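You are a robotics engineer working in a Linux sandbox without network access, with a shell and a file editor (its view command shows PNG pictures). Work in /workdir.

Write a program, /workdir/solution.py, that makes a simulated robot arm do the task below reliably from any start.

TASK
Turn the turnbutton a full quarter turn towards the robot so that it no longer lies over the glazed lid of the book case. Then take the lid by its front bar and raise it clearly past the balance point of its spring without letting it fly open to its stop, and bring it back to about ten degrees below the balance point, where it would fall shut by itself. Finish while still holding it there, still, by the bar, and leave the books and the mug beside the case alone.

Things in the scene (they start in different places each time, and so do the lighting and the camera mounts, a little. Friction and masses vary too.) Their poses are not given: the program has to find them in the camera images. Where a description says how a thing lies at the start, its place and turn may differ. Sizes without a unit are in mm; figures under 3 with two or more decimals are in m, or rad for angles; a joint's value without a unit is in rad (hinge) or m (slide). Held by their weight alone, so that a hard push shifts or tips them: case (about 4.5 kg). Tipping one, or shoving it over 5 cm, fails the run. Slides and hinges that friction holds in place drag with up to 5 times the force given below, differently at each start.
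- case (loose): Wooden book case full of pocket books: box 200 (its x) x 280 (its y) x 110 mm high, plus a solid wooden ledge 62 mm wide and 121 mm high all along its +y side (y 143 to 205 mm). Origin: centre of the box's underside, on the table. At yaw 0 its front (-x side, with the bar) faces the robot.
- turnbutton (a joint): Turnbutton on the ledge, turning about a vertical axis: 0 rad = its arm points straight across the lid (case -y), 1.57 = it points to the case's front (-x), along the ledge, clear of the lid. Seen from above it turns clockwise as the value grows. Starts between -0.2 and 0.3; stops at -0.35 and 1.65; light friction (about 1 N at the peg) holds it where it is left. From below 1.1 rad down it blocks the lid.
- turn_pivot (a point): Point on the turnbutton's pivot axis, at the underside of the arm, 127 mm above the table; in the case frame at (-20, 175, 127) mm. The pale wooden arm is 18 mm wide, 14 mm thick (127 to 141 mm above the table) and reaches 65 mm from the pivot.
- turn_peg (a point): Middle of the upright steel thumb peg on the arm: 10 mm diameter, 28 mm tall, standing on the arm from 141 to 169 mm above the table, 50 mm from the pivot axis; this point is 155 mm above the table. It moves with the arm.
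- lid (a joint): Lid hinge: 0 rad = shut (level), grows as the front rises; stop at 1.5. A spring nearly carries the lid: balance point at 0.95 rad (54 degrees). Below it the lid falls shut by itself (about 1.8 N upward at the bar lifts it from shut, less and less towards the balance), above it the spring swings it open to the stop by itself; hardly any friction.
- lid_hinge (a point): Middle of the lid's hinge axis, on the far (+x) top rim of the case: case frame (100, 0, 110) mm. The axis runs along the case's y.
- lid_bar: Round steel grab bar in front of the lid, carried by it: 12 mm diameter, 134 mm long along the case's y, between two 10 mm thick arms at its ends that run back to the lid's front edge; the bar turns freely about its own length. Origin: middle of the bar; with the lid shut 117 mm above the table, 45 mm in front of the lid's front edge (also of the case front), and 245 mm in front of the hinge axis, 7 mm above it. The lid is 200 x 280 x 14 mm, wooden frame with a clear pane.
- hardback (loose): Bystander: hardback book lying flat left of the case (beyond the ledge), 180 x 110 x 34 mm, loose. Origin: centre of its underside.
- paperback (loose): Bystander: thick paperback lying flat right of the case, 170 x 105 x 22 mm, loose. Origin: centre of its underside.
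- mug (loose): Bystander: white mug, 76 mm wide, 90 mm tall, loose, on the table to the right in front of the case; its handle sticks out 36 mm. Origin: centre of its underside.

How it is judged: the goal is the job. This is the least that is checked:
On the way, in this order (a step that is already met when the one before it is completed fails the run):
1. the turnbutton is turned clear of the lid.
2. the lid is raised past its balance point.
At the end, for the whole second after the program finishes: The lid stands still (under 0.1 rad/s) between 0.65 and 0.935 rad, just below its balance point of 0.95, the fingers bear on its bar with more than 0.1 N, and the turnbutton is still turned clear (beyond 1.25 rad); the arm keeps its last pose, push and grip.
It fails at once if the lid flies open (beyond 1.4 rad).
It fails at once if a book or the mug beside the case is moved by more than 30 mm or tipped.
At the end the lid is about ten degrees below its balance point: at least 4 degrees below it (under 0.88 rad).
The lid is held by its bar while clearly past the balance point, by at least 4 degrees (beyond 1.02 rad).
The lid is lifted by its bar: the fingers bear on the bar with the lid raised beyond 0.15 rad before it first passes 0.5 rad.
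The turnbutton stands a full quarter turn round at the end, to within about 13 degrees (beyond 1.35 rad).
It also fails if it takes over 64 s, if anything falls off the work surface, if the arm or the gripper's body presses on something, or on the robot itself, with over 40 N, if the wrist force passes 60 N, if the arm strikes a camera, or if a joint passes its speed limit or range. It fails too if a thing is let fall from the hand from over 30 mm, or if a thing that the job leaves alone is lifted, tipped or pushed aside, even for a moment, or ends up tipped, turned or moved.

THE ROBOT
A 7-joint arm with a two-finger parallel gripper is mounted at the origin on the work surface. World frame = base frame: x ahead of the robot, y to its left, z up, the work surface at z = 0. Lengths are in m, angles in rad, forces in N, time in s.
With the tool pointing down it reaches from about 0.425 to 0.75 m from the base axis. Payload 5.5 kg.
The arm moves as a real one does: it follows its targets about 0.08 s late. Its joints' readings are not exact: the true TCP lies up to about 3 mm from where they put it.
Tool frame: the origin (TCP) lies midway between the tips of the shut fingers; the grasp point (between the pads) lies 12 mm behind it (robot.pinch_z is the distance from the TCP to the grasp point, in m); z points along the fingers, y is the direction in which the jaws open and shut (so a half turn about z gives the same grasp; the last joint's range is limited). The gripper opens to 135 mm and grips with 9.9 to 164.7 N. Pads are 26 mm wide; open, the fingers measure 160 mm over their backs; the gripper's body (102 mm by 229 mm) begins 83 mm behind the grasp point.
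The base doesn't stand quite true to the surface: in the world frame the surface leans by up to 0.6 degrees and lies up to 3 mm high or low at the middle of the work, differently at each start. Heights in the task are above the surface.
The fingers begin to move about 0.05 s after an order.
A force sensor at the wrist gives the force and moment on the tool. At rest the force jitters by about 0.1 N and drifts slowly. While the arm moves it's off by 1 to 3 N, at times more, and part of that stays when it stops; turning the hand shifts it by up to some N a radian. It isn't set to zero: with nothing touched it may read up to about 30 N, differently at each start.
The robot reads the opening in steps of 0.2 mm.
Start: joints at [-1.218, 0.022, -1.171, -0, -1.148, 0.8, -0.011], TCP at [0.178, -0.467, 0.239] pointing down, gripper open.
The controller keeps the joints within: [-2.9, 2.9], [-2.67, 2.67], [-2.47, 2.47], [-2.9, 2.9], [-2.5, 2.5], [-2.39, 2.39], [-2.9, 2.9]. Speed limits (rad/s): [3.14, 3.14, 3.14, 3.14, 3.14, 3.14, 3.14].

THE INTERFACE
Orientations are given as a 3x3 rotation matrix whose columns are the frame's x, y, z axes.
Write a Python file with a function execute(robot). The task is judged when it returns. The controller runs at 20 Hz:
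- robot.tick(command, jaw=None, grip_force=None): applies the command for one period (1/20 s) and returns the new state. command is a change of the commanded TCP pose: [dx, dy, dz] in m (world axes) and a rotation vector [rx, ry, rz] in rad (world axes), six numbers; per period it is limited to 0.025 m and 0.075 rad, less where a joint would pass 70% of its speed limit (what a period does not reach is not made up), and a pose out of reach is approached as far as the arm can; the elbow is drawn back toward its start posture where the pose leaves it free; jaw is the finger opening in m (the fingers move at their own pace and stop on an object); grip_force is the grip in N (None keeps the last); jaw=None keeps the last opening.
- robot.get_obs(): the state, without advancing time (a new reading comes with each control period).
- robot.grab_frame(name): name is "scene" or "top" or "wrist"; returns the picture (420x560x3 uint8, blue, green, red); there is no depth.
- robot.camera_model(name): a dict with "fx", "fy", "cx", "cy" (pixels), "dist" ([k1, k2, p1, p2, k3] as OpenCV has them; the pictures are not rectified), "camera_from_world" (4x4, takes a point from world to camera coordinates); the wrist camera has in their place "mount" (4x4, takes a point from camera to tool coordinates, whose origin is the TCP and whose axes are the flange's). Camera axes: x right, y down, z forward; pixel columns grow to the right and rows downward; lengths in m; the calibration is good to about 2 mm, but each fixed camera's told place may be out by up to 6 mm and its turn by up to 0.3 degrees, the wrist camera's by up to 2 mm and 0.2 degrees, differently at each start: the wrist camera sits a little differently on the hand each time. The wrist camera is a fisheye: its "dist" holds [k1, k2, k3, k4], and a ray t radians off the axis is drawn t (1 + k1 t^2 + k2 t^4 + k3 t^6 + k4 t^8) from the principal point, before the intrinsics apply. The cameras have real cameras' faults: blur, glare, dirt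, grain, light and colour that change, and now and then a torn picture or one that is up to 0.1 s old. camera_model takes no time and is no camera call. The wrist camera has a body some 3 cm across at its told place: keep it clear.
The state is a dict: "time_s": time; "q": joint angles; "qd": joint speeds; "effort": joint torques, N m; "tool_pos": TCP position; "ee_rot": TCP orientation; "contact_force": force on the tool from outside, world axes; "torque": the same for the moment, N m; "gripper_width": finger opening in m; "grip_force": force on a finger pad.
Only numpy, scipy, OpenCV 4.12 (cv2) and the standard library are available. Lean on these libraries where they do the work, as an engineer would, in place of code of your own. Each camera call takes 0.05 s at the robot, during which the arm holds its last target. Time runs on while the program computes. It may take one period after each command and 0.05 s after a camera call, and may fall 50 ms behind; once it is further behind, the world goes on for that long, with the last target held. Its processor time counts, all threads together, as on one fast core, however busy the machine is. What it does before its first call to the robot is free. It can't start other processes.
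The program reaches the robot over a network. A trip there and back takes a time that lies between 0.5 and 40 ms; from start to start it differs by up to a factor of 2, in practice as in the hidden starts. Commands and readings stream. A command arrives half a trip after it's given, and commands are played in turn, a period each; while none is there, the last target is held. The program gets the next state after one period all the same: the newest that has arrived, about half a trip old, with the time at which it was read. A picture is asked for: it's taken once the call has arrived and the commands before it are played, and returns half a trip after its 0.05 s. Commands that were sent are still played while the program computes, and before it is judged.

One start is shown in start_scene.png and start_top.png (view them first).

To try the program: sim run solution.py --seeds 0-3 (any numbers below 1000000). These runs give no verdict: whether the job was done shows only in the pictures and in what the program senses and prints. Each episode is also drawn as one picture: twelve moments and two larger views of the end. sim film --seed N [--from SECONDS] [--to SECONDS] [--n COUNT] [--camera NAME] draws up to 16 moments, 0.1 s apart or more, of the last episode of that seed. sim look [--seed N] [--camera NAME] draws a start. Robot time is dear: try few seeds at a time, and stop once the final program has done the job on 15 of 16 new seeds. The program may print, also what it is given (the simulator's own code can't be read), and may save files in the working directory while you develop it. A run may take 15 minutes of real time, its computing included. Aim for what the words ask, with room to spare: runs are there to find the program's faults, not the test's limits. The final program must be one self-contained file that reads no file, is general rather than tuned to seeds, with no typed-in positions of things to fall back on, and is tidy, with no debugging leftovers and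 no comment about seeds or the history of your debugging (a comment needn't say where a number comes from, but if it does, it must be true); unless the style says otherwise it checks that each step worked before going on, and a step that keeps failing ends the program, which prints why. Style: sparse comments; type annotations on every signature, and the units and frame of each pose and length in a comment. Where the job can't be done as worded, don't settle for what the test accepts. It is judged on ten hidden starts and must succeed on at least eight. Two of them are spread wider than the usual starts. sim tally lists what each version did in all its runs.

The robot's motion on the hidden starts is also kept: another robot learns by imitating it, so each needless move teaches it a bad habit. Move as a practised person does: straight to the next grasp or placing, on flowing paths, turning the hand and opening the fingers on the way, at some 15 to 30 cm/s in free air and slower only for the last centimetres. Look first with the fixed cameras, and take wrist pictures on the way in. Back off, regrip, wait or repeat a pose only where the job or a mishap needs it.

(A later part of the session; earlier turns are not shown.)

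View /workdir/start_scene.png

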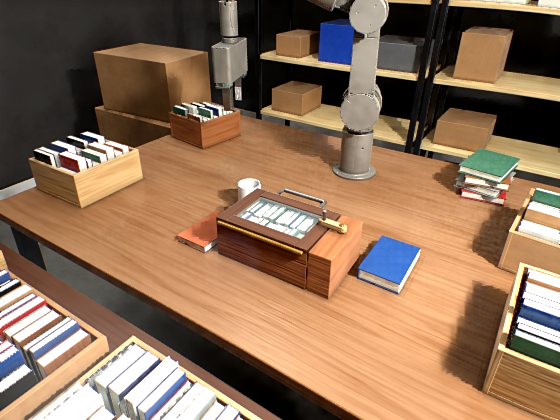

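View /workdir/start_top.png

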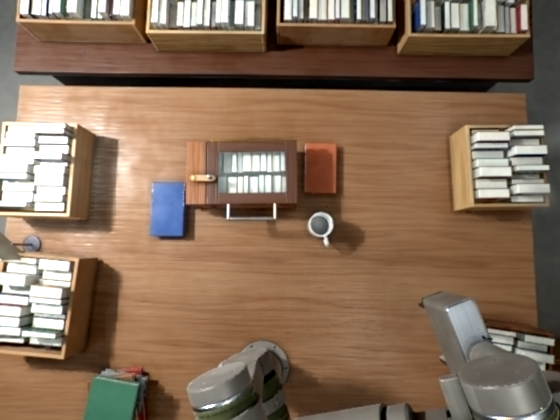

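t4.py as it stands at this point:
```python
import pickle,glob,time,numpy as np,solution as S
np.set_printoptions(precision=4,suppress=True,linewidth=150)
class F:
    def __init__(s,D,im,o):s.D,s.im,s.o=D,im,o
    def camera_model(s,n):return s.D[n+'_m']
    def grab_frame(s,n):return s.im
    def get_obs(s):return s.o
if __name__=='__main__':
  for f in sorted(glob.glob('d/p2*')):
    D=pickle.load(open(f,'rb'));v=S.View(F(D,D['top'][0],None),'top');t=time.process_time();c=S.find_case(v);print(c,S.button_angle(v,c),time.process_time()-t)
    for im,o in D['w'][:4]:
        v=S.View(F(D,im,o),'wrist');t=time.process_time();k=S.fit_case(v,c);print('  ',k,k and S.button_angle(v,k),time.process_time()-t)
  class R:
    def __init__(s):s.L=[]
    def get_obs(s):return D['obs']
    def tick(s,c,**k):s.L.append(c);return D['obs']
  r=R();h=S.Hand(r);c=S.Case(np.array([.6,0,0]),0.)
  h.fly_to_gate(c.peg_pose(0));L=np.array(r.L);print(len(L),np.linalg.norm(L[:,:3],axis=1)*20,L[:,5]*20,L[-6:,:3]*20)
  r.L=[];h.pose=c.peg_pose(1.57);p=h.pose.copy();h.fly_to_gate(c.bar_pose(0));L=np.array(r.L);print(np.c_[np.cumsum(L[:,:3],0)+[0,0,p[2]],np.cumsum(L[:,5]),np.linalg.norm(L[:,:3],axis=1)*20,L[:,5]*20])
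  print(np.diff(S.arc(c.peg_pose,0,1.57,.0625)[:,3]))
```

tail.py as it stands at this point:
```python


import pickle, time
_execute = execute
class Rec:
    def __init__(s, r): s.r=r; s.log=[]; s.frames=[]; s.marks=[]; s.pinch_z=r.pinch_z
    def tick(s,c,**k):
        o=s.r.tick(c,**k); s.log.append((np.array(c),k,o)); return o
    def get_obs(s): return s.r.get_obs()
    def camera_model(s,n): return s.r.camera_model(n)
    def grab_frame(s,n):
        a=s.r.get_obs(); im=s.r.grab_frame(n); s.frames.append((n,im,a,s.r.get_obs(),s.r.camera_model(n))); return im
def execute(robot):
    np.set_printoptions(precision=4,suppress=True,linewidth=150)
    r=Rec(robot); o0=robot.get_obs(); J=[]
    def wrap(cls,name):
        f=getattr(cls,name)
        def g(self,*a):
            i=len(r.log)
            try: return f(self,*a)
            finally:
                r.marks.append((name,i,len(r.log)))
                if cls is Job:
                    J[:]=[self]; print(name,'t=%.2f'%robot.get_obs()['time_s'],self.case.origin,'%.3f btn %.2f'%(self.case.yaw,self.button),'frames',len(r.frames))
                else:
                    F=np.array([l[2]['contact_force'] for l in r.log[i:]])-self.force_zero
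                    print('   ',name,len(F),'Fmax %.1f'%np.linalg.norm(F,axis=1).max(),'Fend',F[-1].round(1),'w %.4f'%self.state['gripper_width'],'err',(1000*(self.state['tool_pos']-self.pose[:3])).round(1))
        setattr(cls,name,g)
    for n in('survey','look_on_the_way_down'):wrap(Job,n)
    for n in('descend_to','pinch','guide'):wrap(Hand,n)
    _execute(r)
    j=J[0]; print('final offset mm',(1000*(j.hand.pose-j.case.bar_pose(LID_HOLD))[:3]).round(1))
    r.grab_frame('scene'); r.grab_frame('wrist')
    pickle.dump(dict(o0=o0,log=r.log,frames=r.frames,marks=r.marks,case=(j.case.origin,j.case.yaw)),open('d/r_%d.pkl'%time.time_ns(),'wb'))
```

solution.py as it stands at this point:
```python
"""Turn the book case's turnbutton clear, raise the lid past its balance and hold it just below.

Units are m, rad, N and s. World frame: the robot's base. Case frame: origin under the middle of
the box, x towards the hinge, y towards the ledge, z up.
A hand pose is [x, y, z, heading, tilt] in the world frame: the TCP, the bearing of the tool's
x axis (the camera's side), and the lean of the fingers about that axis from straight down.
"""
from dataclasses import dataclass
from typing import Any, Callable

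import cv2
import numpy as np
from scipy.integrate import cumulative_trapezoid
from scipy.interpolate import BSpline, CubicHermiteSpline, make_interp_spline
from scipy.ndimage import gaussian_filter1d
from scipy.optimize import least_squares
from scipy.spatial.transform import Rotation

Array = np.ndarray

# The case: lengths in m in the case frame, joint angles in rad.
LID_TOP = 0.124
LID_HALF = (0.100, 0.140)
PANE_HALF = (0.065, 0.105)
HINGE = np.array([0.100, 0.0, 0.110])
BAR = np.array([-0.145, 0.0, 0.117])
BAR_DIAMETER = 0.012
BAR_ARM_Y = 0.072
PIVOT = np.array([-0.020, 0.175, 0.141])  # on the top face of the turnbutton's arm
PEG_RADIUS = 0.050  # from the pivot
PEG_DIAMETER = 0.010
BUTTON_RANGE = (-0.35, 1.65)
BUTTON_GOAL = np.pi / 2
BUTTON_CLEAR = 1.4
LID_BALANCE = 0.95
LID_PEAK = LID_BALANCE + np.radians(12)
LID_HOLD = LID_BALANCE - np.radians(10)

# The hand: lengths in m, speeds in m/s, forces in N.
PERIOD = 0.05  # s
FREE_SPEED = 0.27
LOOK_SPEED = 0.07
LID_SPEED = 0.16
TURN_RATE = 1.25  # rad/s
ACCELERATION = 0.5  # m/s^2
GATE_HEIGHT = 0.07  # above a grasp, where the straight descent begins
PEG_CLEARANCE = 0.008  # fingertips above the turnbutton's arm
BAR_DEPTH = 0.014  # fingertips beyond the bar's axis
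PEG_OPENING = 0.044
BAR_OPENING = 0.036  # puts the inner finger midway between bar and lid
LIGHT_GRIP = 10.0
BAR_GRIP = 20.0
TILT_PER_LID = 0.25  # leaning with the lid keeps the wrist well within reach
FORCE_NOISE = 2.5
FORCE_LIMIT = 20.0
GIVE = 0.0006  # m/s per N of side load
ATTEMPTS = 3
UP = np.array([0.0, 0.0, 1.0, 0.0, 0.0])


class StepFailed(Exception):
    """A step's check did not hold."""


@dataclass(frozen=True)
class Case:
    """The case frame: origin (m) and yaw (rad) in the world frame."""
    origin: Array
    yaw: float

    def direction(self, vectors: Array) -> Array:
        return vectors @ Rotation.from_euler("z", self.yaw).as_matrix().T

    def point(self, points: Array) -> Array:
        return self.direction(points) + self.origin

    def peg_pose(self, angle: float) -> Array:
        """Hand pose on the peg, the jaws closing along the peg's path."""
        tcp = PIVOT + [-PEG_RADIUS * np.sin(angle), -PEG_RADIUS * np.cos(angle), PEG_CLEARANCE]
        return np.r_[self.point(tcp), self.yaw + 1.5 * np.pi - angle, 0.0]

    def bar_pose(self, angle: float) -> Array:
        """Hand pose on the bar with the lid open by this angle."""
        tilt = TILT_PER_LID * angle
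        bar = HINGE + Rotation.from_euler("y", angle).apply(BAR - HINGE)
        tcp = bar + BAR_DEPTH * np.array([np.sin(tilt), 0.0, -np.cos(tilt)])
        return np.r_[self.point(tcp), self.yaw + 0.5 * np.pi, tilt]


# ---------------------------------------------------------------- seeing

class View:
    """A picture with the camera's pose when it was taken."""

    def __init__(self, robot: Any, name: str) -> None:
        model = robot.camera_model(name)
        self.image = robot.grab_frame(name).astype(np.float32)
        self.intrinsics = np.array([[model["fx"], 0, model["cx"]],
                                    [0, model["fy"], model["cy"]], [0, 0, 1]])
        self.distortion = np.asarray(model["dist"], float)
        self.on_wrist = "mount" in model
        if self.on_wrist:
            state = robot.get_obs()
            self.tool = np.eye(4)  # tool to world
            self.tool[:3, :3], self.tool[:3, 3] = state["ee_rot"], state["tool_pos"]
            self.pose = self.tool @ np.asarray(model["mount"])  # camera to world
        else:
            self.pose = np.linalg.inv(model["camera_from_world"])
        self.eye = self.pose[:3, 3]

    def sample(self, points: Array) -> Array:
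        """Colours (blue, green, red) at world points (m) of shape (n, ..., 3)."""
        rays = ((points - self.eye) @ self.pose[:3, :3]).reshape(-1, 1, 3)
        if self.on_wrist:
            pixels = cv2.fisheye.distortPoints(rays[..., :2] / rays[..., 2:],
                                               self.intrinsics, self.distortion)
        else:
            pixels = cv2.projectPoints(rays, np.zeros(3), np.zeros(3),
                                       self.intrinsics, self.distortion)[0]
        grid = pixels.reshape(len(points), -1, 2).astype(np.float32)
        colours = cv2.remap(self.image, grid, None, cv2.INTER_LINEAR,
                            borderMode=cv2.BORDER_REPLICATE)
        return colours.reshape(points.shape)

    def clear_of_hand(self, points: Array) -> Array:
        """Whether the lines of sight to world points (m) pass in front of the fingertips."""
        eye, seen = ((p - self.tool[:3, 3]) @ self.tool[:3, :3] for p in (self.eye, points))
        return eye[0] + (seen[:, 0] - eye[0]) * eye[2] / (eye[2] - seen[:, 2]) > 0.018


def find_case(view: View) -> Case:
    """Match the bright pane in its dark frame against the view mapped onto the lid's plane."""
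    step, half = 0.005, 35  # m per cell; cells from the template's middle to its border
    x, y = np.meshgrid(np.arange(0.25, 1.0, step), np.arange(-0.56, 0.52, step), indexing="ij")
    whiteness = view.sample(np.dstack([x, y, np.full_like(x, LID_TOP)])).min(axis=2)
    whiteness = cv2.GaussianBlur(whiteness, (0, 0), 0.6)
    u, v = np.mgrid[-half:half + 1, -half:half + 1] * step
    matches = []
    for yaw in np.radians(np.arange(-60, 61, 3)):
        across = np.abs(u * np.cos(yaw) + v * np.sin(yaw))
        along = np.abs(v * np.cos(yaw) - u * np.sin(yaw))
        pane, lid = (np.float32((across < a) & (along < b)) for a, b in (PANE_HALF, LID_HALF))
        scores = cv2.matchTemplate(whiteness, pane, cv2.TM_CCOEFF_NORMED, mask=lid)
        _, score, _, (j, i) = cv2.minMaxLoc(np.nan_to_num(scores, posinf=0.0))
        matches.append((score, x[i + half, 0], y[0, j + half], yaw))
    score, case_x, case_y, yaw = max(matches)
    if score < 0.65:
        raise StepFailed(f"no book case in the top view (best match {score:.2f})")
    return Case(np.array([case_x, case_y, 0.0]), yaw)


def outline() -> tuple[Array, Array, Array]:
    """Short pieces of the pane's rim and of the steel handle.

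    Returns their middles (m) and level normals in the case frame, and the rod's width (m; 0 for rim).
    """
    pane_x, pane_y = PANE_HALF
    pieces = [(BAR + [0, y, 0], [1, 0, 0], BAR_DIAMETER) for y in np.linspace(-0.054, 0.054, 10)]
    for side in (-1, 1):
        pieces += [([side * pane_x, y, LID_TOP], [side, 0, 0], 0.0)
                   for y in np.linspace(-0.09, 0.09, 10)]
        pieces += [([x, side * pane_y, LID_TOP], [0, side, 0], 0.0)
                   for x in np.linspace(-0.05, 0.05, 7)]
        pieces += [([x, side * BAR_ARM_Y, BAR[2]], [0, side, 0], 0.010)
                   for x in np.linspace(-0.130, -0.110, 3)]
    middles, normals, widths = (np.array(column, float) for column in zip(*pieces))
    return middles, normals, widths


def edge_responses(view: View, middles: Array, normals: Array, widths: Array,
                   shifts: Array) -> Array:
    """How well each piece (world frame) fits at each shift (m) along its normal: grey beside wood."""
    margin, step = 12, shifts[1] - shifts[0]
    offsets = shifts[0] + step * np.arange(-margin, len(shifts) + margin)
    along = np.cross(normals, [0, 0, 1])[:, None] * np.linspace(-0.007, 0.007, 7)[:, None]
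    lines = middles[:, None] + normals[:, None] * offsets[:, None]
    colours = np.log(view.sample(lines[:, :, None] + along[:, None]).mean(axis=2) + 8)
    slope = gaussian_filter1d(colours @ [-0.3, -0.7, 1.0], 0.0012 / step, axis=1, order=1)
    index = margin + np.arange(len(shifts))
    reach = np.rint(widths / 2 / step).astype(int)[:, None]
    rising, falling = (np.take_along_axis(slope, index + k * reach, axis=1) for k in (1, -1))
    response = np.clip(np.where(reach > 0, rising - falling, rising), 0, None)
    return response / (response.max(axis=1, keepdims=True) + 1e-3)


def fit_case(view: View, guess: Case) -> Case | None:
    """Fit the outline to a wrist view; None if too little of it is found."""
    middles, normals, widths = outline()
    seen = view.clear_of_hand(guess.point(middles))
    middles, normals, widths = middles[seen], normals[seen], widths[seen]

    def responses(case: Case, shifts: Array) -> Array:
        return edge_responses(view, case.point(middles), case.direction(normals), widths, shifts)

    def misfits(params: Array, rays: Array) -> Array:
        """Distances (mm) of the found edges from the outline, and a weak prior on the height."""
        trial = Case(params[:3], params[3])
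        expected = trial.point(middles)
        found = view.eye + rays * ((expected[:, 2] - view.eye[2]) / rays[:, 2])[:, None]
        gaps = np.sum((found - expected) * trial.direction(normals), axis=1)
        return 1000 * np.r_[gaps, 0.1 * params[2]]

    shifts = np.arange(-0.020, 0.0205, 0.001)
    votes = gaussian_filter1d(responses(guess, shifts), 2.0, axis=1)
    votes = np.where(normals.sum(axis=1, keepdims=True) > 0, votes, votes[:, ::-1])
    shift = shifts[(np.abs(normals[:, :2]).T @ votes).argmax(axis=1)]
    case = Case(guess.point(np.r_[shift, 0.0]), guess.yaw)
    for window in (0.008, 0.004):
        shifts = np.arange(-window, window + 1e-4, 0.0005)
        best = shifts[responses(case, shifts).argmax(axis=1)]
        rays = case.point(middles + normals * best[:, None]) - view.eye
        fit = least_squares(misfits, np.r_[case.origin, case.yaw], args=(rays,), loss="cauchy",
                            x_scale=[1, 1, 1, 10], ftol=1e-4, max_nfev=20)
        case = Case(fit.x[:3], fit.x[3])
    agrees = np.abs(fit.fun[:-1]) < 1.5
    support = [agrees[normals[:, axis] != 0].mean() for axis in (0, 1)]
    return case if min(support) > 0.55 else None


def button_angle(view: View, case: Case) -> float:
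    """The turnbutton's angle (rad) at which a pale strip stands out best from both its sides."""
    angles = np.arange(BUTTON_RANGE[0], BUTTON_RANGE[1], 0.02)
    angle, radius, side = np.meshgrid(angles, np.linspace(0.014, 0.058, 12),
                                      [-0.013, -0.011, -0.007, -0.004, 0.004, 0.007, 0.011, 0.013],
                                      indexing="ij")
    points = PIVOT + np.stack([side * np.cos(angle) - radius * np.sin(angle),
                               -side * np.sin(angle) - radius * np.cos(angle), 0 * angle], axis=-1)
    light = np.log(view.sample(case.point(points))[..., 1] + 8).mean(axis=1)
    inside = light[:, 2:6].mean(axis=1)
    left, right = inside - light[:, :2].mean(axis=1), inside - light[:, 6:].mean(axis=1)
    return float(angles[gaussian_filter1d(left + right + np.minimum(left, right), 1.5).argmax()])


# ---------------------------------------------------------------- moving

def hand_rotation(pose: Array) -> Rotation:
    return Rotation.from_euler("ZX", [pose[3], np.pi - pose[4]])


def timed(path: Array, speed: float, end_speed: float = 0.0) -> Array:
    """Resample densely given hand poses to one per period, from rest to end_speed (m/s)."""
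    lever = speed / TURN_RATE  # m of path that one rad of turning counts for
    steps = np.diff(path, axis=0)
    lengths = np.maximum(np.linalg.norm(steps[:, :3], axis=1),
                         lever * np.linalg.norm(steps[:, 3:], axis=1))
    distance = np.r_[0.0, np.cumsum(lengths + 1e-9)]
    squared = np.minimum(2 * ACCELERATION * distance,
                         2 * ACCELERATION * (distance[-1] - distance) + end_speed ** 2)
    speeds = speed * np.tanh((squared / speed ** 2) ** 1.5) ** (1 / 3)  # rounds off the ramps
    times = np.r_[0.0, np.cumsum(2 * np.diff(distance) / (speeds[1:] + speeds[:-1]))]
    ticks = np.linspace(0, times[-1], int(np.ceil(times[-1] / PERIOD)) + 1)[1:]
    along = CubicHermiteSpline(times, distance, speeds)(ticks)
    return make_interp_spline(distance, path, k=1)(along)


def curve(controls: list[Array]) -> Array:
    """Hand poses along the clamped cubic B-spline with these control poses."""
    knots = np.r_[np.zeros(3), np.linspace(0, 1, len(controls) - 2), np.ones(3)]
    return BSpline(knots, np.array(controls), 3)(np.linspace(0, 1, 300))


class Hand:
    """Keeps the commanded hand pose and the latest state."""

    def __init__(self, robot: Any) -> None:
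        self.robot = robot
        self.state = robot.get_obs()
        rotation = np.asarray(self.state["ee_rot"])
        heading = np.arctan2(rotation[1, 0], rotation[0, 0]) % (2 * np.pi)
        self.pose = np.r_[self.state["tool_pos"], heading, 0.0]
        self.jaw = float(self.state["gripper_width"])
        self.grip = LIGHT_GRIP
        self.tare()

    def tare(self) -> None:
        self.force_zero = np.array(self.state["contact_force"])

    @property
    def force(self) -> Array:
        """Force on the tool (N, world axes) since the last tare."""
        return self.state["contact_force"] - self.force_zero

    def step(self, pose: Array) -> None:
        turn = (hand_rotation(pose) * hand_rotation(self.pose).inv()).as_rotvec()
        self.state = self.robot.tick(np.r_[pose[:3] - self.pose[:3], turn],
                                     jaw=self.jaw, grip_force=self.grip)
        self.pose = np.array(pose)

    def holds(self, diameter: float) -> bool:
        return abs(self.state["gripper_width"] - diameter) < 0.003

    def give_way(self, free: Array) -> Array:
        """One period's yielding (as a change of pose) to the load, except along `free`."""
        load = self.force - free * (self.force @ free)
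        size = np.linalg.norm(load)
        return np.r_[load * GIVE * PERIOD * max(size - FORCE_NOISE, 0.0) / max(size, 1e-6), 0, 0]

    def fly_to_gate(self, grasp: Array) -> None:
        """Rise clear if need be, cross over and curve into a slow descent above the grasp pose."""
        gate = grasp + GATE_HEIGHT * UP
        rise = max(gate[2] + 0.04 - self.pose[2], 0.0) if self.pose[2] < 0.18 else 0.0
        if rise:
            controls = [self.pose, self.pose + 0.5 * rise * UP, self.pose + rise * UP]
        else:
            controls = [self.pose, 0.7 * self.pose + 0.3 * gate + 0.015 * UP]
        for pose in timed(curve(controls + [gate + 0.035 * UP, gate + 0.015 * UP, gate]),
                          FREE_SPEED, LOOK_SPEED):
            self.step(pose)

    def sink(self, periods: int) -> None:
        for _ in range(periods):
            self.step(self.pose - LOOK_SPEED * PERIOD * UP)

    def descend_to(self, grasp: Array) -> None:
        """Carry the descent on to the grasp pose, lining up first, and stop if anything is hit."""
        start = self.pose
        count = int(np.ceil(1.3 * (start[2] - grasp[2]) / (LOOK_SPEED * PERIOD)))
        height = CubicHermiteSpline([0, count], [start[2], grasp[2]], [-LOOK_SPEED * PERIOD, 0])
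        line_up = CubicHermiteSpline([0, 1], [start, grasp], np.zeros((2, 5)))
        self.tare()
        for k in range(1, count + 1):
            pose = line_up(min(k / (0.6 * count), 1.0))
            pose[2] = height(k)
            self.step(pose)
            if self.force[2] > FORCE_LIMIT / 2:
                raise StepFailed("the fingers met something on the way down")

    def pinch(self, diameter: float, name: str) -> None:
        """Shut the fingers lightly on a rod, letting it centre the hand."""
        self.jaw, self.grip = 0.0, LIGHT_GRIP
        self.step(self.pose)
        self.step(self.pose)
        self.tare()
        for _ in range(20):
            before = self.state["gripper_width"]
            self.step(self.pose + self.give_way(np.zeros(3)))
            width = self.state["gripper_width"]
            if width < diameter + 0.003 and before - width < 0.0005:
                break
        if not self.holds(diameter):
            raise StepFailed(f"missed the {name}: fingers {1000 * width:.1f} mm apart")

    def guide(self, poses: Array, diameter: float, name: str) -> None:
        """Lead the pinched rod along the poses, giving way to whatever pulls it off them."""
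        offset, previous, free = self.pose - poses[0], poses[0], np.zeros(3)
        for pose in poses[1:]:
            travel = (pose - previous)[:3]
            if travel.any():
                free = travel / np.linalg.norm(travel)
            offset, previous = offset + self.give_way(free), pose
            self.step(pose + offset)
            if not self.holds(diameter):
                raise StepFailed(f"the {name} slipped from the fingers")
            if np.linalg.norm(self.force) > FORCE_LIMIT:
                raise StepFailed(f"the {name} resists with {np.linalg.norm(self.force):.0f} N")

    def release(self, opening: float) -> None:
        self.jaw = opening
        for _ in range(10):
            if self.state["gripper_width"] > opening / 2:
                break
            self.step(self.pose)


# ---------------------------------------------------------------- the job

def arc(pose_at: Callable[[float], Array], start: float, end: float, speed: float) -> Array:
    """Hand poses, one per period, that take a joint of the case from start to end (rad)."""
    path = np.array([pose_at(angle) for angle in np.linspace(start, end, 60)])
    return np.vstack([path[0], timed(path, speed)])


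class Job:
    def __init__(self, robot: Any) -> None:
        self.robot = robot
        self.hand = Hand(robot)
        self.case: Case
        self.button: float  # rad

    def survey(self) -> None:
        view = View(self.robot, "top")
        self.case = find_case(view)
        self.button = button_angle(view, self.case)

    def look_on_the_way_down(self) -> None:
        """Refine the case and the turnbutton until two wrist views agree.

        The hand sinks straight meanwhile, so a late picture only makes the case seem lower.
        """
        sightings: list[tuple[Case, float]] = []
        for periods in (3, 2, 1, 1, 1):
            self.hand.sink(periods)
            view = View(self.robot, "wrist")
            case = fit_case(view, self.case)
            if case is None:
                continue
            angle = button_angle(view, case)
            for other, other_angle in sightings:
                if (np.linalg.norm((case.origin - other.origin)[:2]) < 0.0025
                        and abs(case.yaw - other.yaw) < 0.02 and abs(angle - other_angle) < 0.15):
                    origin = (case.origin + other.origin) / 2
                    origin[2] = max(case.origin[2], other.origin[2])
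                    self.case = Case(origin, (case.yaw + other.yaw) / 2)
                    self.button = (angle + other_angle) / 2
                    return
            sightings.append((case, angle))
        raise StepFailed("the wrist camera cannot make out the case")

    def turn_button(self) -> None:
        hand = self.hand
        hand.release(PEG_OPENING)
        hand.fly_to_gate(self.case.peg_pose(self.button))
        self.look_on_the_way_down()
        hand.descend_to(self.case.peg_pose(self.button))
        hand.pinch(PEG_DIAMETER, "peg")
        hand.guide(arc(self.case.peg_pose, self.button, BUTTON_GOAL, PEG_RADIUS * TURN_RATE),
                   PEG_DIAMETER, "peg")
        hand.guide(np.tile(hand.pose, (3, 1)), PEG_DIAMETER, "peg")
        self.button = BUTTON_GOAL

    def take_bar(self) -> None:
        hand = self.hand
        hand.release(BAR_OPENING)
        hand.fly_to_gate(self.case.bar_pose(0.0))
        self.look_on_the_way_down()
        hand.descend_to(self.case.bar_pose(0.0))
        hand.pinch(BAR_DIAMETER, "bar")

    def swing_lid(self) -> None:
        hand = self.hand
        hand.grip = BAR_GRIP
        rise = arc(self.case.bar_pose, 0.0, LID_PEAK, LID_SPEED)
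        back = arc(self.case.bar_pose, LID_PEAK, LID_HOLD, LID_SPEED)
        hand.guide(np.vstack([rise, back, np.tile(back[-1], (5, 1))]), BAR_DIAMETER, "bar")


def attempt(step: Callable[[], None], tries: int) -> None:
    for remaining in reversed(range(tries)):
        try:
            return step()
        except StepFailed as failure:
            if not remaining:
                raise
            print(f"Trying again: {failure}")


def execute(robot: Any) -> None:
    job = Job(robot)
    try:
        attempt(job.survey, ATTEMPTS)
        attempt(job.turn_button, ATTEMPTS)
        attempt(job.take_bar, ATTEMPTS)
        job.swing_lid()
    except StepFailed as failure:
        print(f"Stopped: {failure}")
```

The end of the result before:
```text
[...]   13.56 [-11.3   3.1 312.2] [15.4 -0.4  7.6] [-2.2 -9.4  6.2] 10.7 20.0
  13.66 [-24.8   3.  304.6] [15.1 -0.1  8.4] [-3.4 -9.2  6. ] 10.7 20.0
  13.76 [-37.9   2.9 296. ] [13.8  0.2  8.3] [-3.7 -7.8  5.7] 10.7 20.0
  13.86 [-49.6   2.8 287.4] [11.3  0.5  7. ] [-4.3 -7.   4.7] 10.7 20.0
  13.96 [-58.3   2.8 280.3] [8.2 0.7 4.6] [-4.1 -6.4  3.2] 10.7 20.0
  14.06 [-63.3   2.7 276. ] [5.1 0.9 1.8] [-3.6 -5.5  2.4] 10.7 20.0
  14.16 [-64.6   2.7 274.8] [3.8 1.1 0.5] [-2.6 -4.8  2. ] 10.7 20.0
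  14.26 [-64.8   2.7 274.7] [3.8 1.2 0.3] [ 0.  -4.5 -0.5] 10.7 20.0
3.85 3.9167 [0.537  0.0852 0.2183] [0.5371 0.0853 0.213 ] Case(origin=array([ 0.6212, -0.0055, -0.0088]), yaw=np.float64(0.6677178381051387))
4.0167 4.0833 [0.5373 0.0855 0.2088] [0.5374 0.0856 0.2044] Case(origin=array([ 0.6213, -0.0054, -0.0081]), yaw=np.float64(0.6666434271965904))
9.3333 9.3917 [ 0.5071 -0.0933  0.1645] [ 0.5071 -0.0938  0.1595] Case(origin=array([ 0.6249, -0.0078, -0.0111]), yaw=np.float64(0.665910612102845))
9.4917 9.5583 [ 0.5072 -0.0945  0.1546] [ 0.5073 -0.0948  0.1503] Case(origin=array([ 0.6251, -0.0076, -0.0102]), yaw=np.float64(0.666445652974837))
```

```bash
cd /workdir; cat > t6.py <<'E'
import pickle,glob,sys,numpy as np,solution as S,cv2
from t4 import F
rows=[]
for f in sorted(glob.glob('d/r_*'))[-int(sys.argv[1]):]:
    D=pickle.load(open(f,'rb'));c=S.Case(*D['case']);W=[x for x in D['frames'][:-2] if x[0]=='wrist'];row=[]
    for n,im,a,b,m in (W[0],W[-1]):
        v=S.View(F({'wrist_m':m},im,a),'wrist');k=S.fit_case(v,c)
        if k is None: k=c
        ang=S.button_angle(v,k)
        U,V=np.meshgrid(np.arange(.02,-.11,-.0005),np.arange(.215,.095,-.0005),indexing='ij')
        r=v.sample(k.point(np.dstack([U,V,0*U+.141]))).astype('u1').copy();p=lambda u,v:(int((.215-v)*2000),int((.02-u)*2000))
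        cv2.line(r,p(-.02,.175),p(-.02-.065*np.sin(ang),.175-.065*np.cos(ang)),(0,255,0));cv2.putText(r,'%.2f'%ang,(5,20),0,.7,(0,0,255),2);row.append(r)
    rows.append(np.hstack(row))
while len(rows)%4:rows.append(0*rows[0])
cv2.imwrite('m.png',np.vstack([np.hstack(rows[i:i+4]) for i in range(0,len(rows),4)]))
E
python3 t6.py 2
```

View /workdir/m.png

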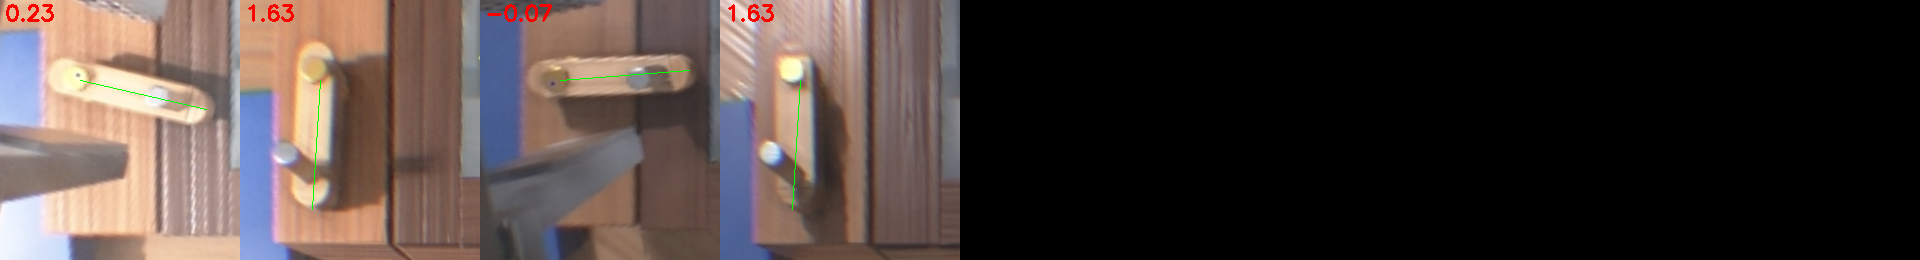

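```bash
cd /workdir; python3 - <<'E'
s=open('solution.py').read()
def rep(a,b):
    global s
    assert s.count(a)==1,a
    s=s.replace(a,b)
rep('''    def __init__(self, robot: Any, name: str) -> None:
        model = robot.camera_model(name)
        self.image = robot.grab_frame(name).astype(np.float32)
''','''    def __init__(self, robot: Any, name: str, frames: int = 1) -> None:
        model, state = robot.camera_model(name), robot.get_obs()
        images = [robot.grab_frame(name) for _ in range(frames)]
        self.image = np.float32(np.median(images, axis=0) if frames > 1 else images[0])
''')
rep('''            state = robot.get_obs()
            self.tool''','''            self.tool''')
rep('''BUTTON_RANGE = (-0.35, 1.65)
''','''BUTTON_STOPS = (-0.35, 1.65)
BUTTON_START_MAX = 0.3
''')
rep('''def button_angle(view: View, case: Case) -> float:
    """The turnbutton's angle (rad) at which a pale strip stands out best from both its sides."""
    angles = np.arange(BUTTON_RANGE[0], BUTTON_RANGE[1], 0.02)
''','''def button_angle(view: View, case: Case, highest: float) -> float:
    """The turnbutton's angle (rad, up to about `highest`): where a pale strip stands out best."""
    angles = np.arange(BUTTON_STOPS[0], min(highest + 0.15, BUTTON_STOPS[1]), 0.02)
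''')
rep('''    def bar_pose(''','''    def peg_angle(self, position: Array) -> float:
        """The turnbutton's angle (rad) when its peg is at this world position (m)."""
        arm = position - self.point(PIVOT)
        return float(self.yaw + np.arctan2(-arm[0], -arm[1]))

    def bar_pose(''')
rep("BAR_DEPTH = 0.014","BAR_DEPTH = 0.012")
rep("LID_SPEED = 0.16","LID_SPEED = 0.14")
rep("ACCELERATION = 0.5  # m/s^2\n","FREE_ACCELERATION = 0.5  # m/s^2\nHELD_ACCELERATION = 0.25  # m/s^2\nCLEAR_HEIGHT = 0.21  # TCP height from which the hand may cross the case\n")
rep("def timed(path: Array, speed: float, end_speed","def timed(path: Array, speed: float, acceleration: float, end_speed")
rep('''2 * ACCELERATION * distance,
                         2 * ACCELERATION''','''2 * acceleration * distance,
                         2 * acceleration''')
rep("FREE_SPEED, LOOK_SPEED)","FREE_SPEED, FREE_ACCELERATION, LOOK_SPEED)")
rep("timed(path, speed)]","timed(path, speed, HELD_ACCELERATION)]")
rep('''max(gate[2] + 0.04 - self.pose[2], 0.0) if self.pose[2] < 0.18 else 0.0
        if rise:''','''CLEAR_HEIGHT - self.pose[2]
        if rise > 0:''')
a=s.index('class Job:');b=s.index('def attempt(')
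s=s[:a]+'''class Job:
    """The steps of the job and what is known of the case so far."""

    def __init__(self, robot: Any) -> None:
        self.robot = robot
        self.hand = Hand(robot)
        self.case: Case
        self.button: float  # rad
        self.button_max = BUTTON_START_MAX  # rad, the furthest it can have been turned

    def survey(self) -> None:
        view = View(self.robot, "top", frames=3)
        self.case = find_case(view)
        self.button = button_angle(view, self.case, self.button_max)

    def look_on_the_way_down(self) -> list[tuple[View, Case]]:
        """Two wrist views that agree on where the case is, each with its fit.

        The hand sinks straight meanwhile, so a late picture errs in height only.
        """
        sightings: list[tuple[View, Case]] = []
        for periods in (3, 2, 1, 1, 1):
            self.hand.sink(periods)
            view = View(self.robot, "wrist")
            case = fit_case(view, self.case)
            if case is None:
                continue
            for earlier in sightings:
                if case.near(earlier[1], 0.0025):
                    return [earlier, (view, case)]
            sightings.append((view, case))
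        raise StepFailed("the wrist camera cannot make out the case")

    def turn_button(self) -> None:
        hand = self.hand
        hand.release(PEG_OPENING)
        hand.fly_to_gate(self.case.peg_pose(self.button))
        sightings = self.look_on_the_way_down()
        self.case = sightings[0][1].midway(sightings[1][1])
        self.button = float(np.mean([button_angle(view, case, self.button_max)
                                     for view, case in sightings]))
        hand.descend_to(self.case.peg_pose(self.button))
        hand.pinch(PEG_DIAMETER, "peg")
        self.button_max = BUTTON_STOPS[1]
        turn = arc(self.case.peg_pose, self.button, BUTTON_GOAL, PEG_RADIUS * TURN_RATE)
        try:
            hand.guide(turn, PEG_DIAMETER, "peg")
        finally:
            self.button = self.case.peg_angle(hand.state["tool_pos"])
        if self.button < BUTTON_CLEAR:
            raise StepFailed(f"the turnbutton only reached {self.button:.2f} rad")

    def take_bar(self) -> None:
        hand = self.hand
        hand.release(BAR_OPENING)
        hand.fly_to_gate(self.case.bar_pose(0.0))
        (_, first), (_, second) = self.look_on_the_way_down()
        seen = first.midway(second)
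        # The hand has turned about half round since the peg: the camera's mounting error averages out.
        self.case = seen.midway(self.case) if seen.near(self.case, 0.010) else seen
        hand.descend_to(self.case.bar_pose(0.0))
        hand.pinch(BAR_DIAMETER, "bar")

    def swing_lid(self) -> None:
        hand = self.hand
        hand.grip = BAR_GRIP
        rise = arc(self.case.bar_pose, 0.0, LID_PEAK, LID_SPEED)
        back = arc(self.case.bar_pose, LID_PEAK, LID_HOLD, LID_SPEED)
        hand.guide(np.vstack([rise, back]), BAR_DIAMETER, "bar")


'''+s[b:]
rep('''    def peg_pose(''','''    def near(self, other: "Case", distance: float) -> bool:
        """Whether two estimates agree in yaw and, to this distance (m), in x and y."""
        return (np.linalg.norm((self.origin - other.origin)[:2]) < distance
                and abs(self.yaw - other.yaw) < 0.025)

    def midway(self, other: "Case") -> "Case":
        return Case((self.origin + other.origin) / 2, (self.yaw + other.yaw) / 2)

    def peg_pose(''')
rep("        for pose in poses[1:]:\n","        for pose in [*poses[1:], *[poses[-1]] * LAG_PERIODS]:\n")
rep("PERIOD = 0.05  # s\n","PERIOD = 0.05  # s\nLAG_PERIODS = 3  # for the arm to catch up with its target\n")
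open('solution.py','w').write(s)
t=open('tail.py').read()
t=t.replace("for n in('survey','look_on_the_way_down')","for n in('survey','turn_button','take_bar')").replace("def g(self,*a):","def g(self,*a):").replace("J[:]=[self];","J[:]=[self];")
open('tail.py','w').write(t)
E
sed -i 's/S.button_angle(v,k)/S.button_angle(v,k,1.65)/' t6.py
cat solution.py tail.py > dev.py; sed 's/^TILT_PER_LID = 0.25/TILT_PER_LID = 0.0/' dev.py > dev0.py; sim run dev0.py --seeds 9,14; sim run dev.py --seeds 9,14
```

```text
seed 9: ran (16.68 s, 0.23 s of it while the program computed)
  peaks (forces smoothed over 0.04 s; joint_speed as a share of its limit): {'wrist_N': 13.29, 'joint_speed': 0.42}
  printed:
    survey t=0.41 [ 0.625 -0.005  0.   ] 0.681 btn -0.19 frames 3
        descend_to 21 Fmax 1.9 Fend [-0.  -0.  -1.7] w 0.0439 err [-0.2 -0.2  1. ]
        pinch 7 Fmax 0.5 Fend [-0.1  0.4 -0. ] w 0.0097 err [ 0.1 -0.3  0.5]
        guide 35 Fmax 10.4 Fend [ 0.3 -3.1  3.8] w 0.0097 err [ 2.8 -2.6  1.2]
    turn_button t=7.38 [ 0.6212 -0.0055 -0.0036] 0.667 btn 1.52 frames 5
        descend_to 20 Fmax 2.0 Fend [ 0.2  0.1 -1.6] w 0.0361 err [ 0.  -0.3  1.1]
        pinch 6 Fmax 2.6 Fend [ 0.2  2.5 -0. ] w 0.0117 err [ 0.2 -0.3  0.5]
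    take_bar t=11.11 [ 0.623  -0.0063 -0.0047] 0.667 btn 1.52 frames 7
        guide 83 Fmax 16.5 Fend [ 4.3  3.3 -6.5] w 0.0115 err [ 0.8  1.  -0.1]
    final offset mm [0.  0.1 1.1]
seed 14: ran (16.55 s, 0.22 s of it while the program computed)
  peaks (forces smoothed over 0.04 s; joint_speed as a share of its limit): {'wrist_N': 13.92, 'joint_speed': 0.42}
  printed:
    survey t=0.40 [0.65 0.02 0.  ] 0.419 btn -0.25 frames 3
        descend_to 20 Fmax 2.6 Fend [-0.3 -0.4 -2. ] w 0.0439 err [ 0.  -0.2  0.9]
        pinch 7 Fmax 2.2 Fend [-0.7 -2.   0.5] w 0.0097 err [ 0.1 -0.3  0.5]
        guide 36 Fmax 12.3 Fend [ 1.9 -2.7 -0.8] w 0.0097 err [2.5 0.1 1.1]
    turn_button t=7.18 [0.6532 0.0227 0.0006] 0.408 btn 1.54 frames 5
        descend_to 21 Fmax 1.8 Fend [-0.1 -0.2 -1.3] w 0.0361 err [ 0.1 -0.3  1.4]
        pinch 6 Fmax 3.1 Fend [-0.6  2.8  0.4] w 0.0117 err [ 0.4 -0.3  0.7]
    take_bar t=10.97 [ 0.6546  0.0212 -0.0012] 0.410 btn 1.54 frames 7
        guide 83 Fmax 15.9 Fend [ 4.6  1.4 -5.1] w 0.0115 err [ 1.1  1.2 -0.4]
    final offset mm [-1.6  1.   2.1]
seed 9 drawn, picture: /workdir/pics/film_7_9.png
seed 14 drawn, picture: /workdir/pics/film_7_14.png
2 run
seed 9: ran (16.68 s, 0.23 s of it while the program computed)
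  peaks (forces smoothed over 0.04 s; joint_speed as a share of its limit): {'wrist_N': 18.03, 'joint_speed': 0.42}
  printed:
    survey t=0.41 [ 0.625 -0.005  0.   ] 0.681 btn -0.19 frames 3
        descend_to 21 Fmax 1.9 Fend [-0.  -0.  -1.7] w 0.0439 err [-0.2 -0.2  1. ]
        pinch 7 Fmax 0.5 Fend [-0.1  0.4 -0. ] w 0.0097 err [ 0.1 -0.3  0.5]
        guide 35 Fmax 10.4 Fend [ 0.3 -3.1  3.8] w 0.0097 err [ 2.8 -2.6  1.2]
    turn_button t=7.38 [ 0.6212 -0.0055 -0.0036] 0.667 btn 1.52 frames 5
        descend_to 20 Fmax 2.0 Fend [ 0.2  0.1 -1.6] w 0.0361 err [ 0.  -0.3  1.1]
        pinch 6 Fmax 2.6 Fend [ 0.2  2.5 -0. ] w 0.0117 err [ 0.2 -0.3  0.5]
    take_bar t=11.11 [ 0.623  -0.0063 -0.0047] 0.667 btn 1.52 frames 7
        guide 83 Fmax 20.0 Fend [ 0.4 -4.2  1.4] w 0.0115 err [2.8 6.5 1.3]
    final offset mm [ 0.5 -3.2  2.4]
seed 14: ran (16.55 s, 0.22 s of it while the program computed)
  peaks (forces smoothed over 0.04 s; joint_speed as a share of its limit): {'wrist_N': 16.84, 'joint_speed': 0.42}
  printed:
    survey t=0.40 [0.65 0.02 0.  ] 0.419 btn -0.25 frames 3
        descend_to 20 Fmax 2.6 Fend [-0.3 -0.4 -2. ] w 0.0439 err [ 0.  -0.2  0.9]
        pinch 7 Fmax 2.2 Fend [-0.7 -2.   0.5] w 0.0097 err [ 0.1 -0.3  0.5]
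        guide 36 Fmax 12.3 Fend [ 1.9 -2.7 -0.8] w 0.0097 err [2.5 0.1 1.1]
    turn_button t=7.18 [0.6532 0.0227 0.0006] 0.408 btn 1.54 frames 5
        descend_to 21 Fmax 1.8 Fend [-0.1 -0.2 -1.3] w 0.0361 err [ 0.1 -0.3  1.4]
        pinch 6 Fmax 3.1 Fend [-0.6  2.8  0.4] w 0.0117 err [ 0.4 -0.3  0.7]
    take_bar t=10.97 [ 0.6546  0.0212 -0.0012] 0.410 btn 1.54 frames 7
        guide 83 Fmax 19.5 Fend [-2.6  0.4  2.7] w 0.0115 err [0.7 3.9 2.7]
    final offset mm [-0.3 -0.8  1.8]
seed 9 drawn, picture: /workdir/pics/film_9_9.png
seed 14 drawn, picture: /workdir/pics/film_9_14.png
2 run
```

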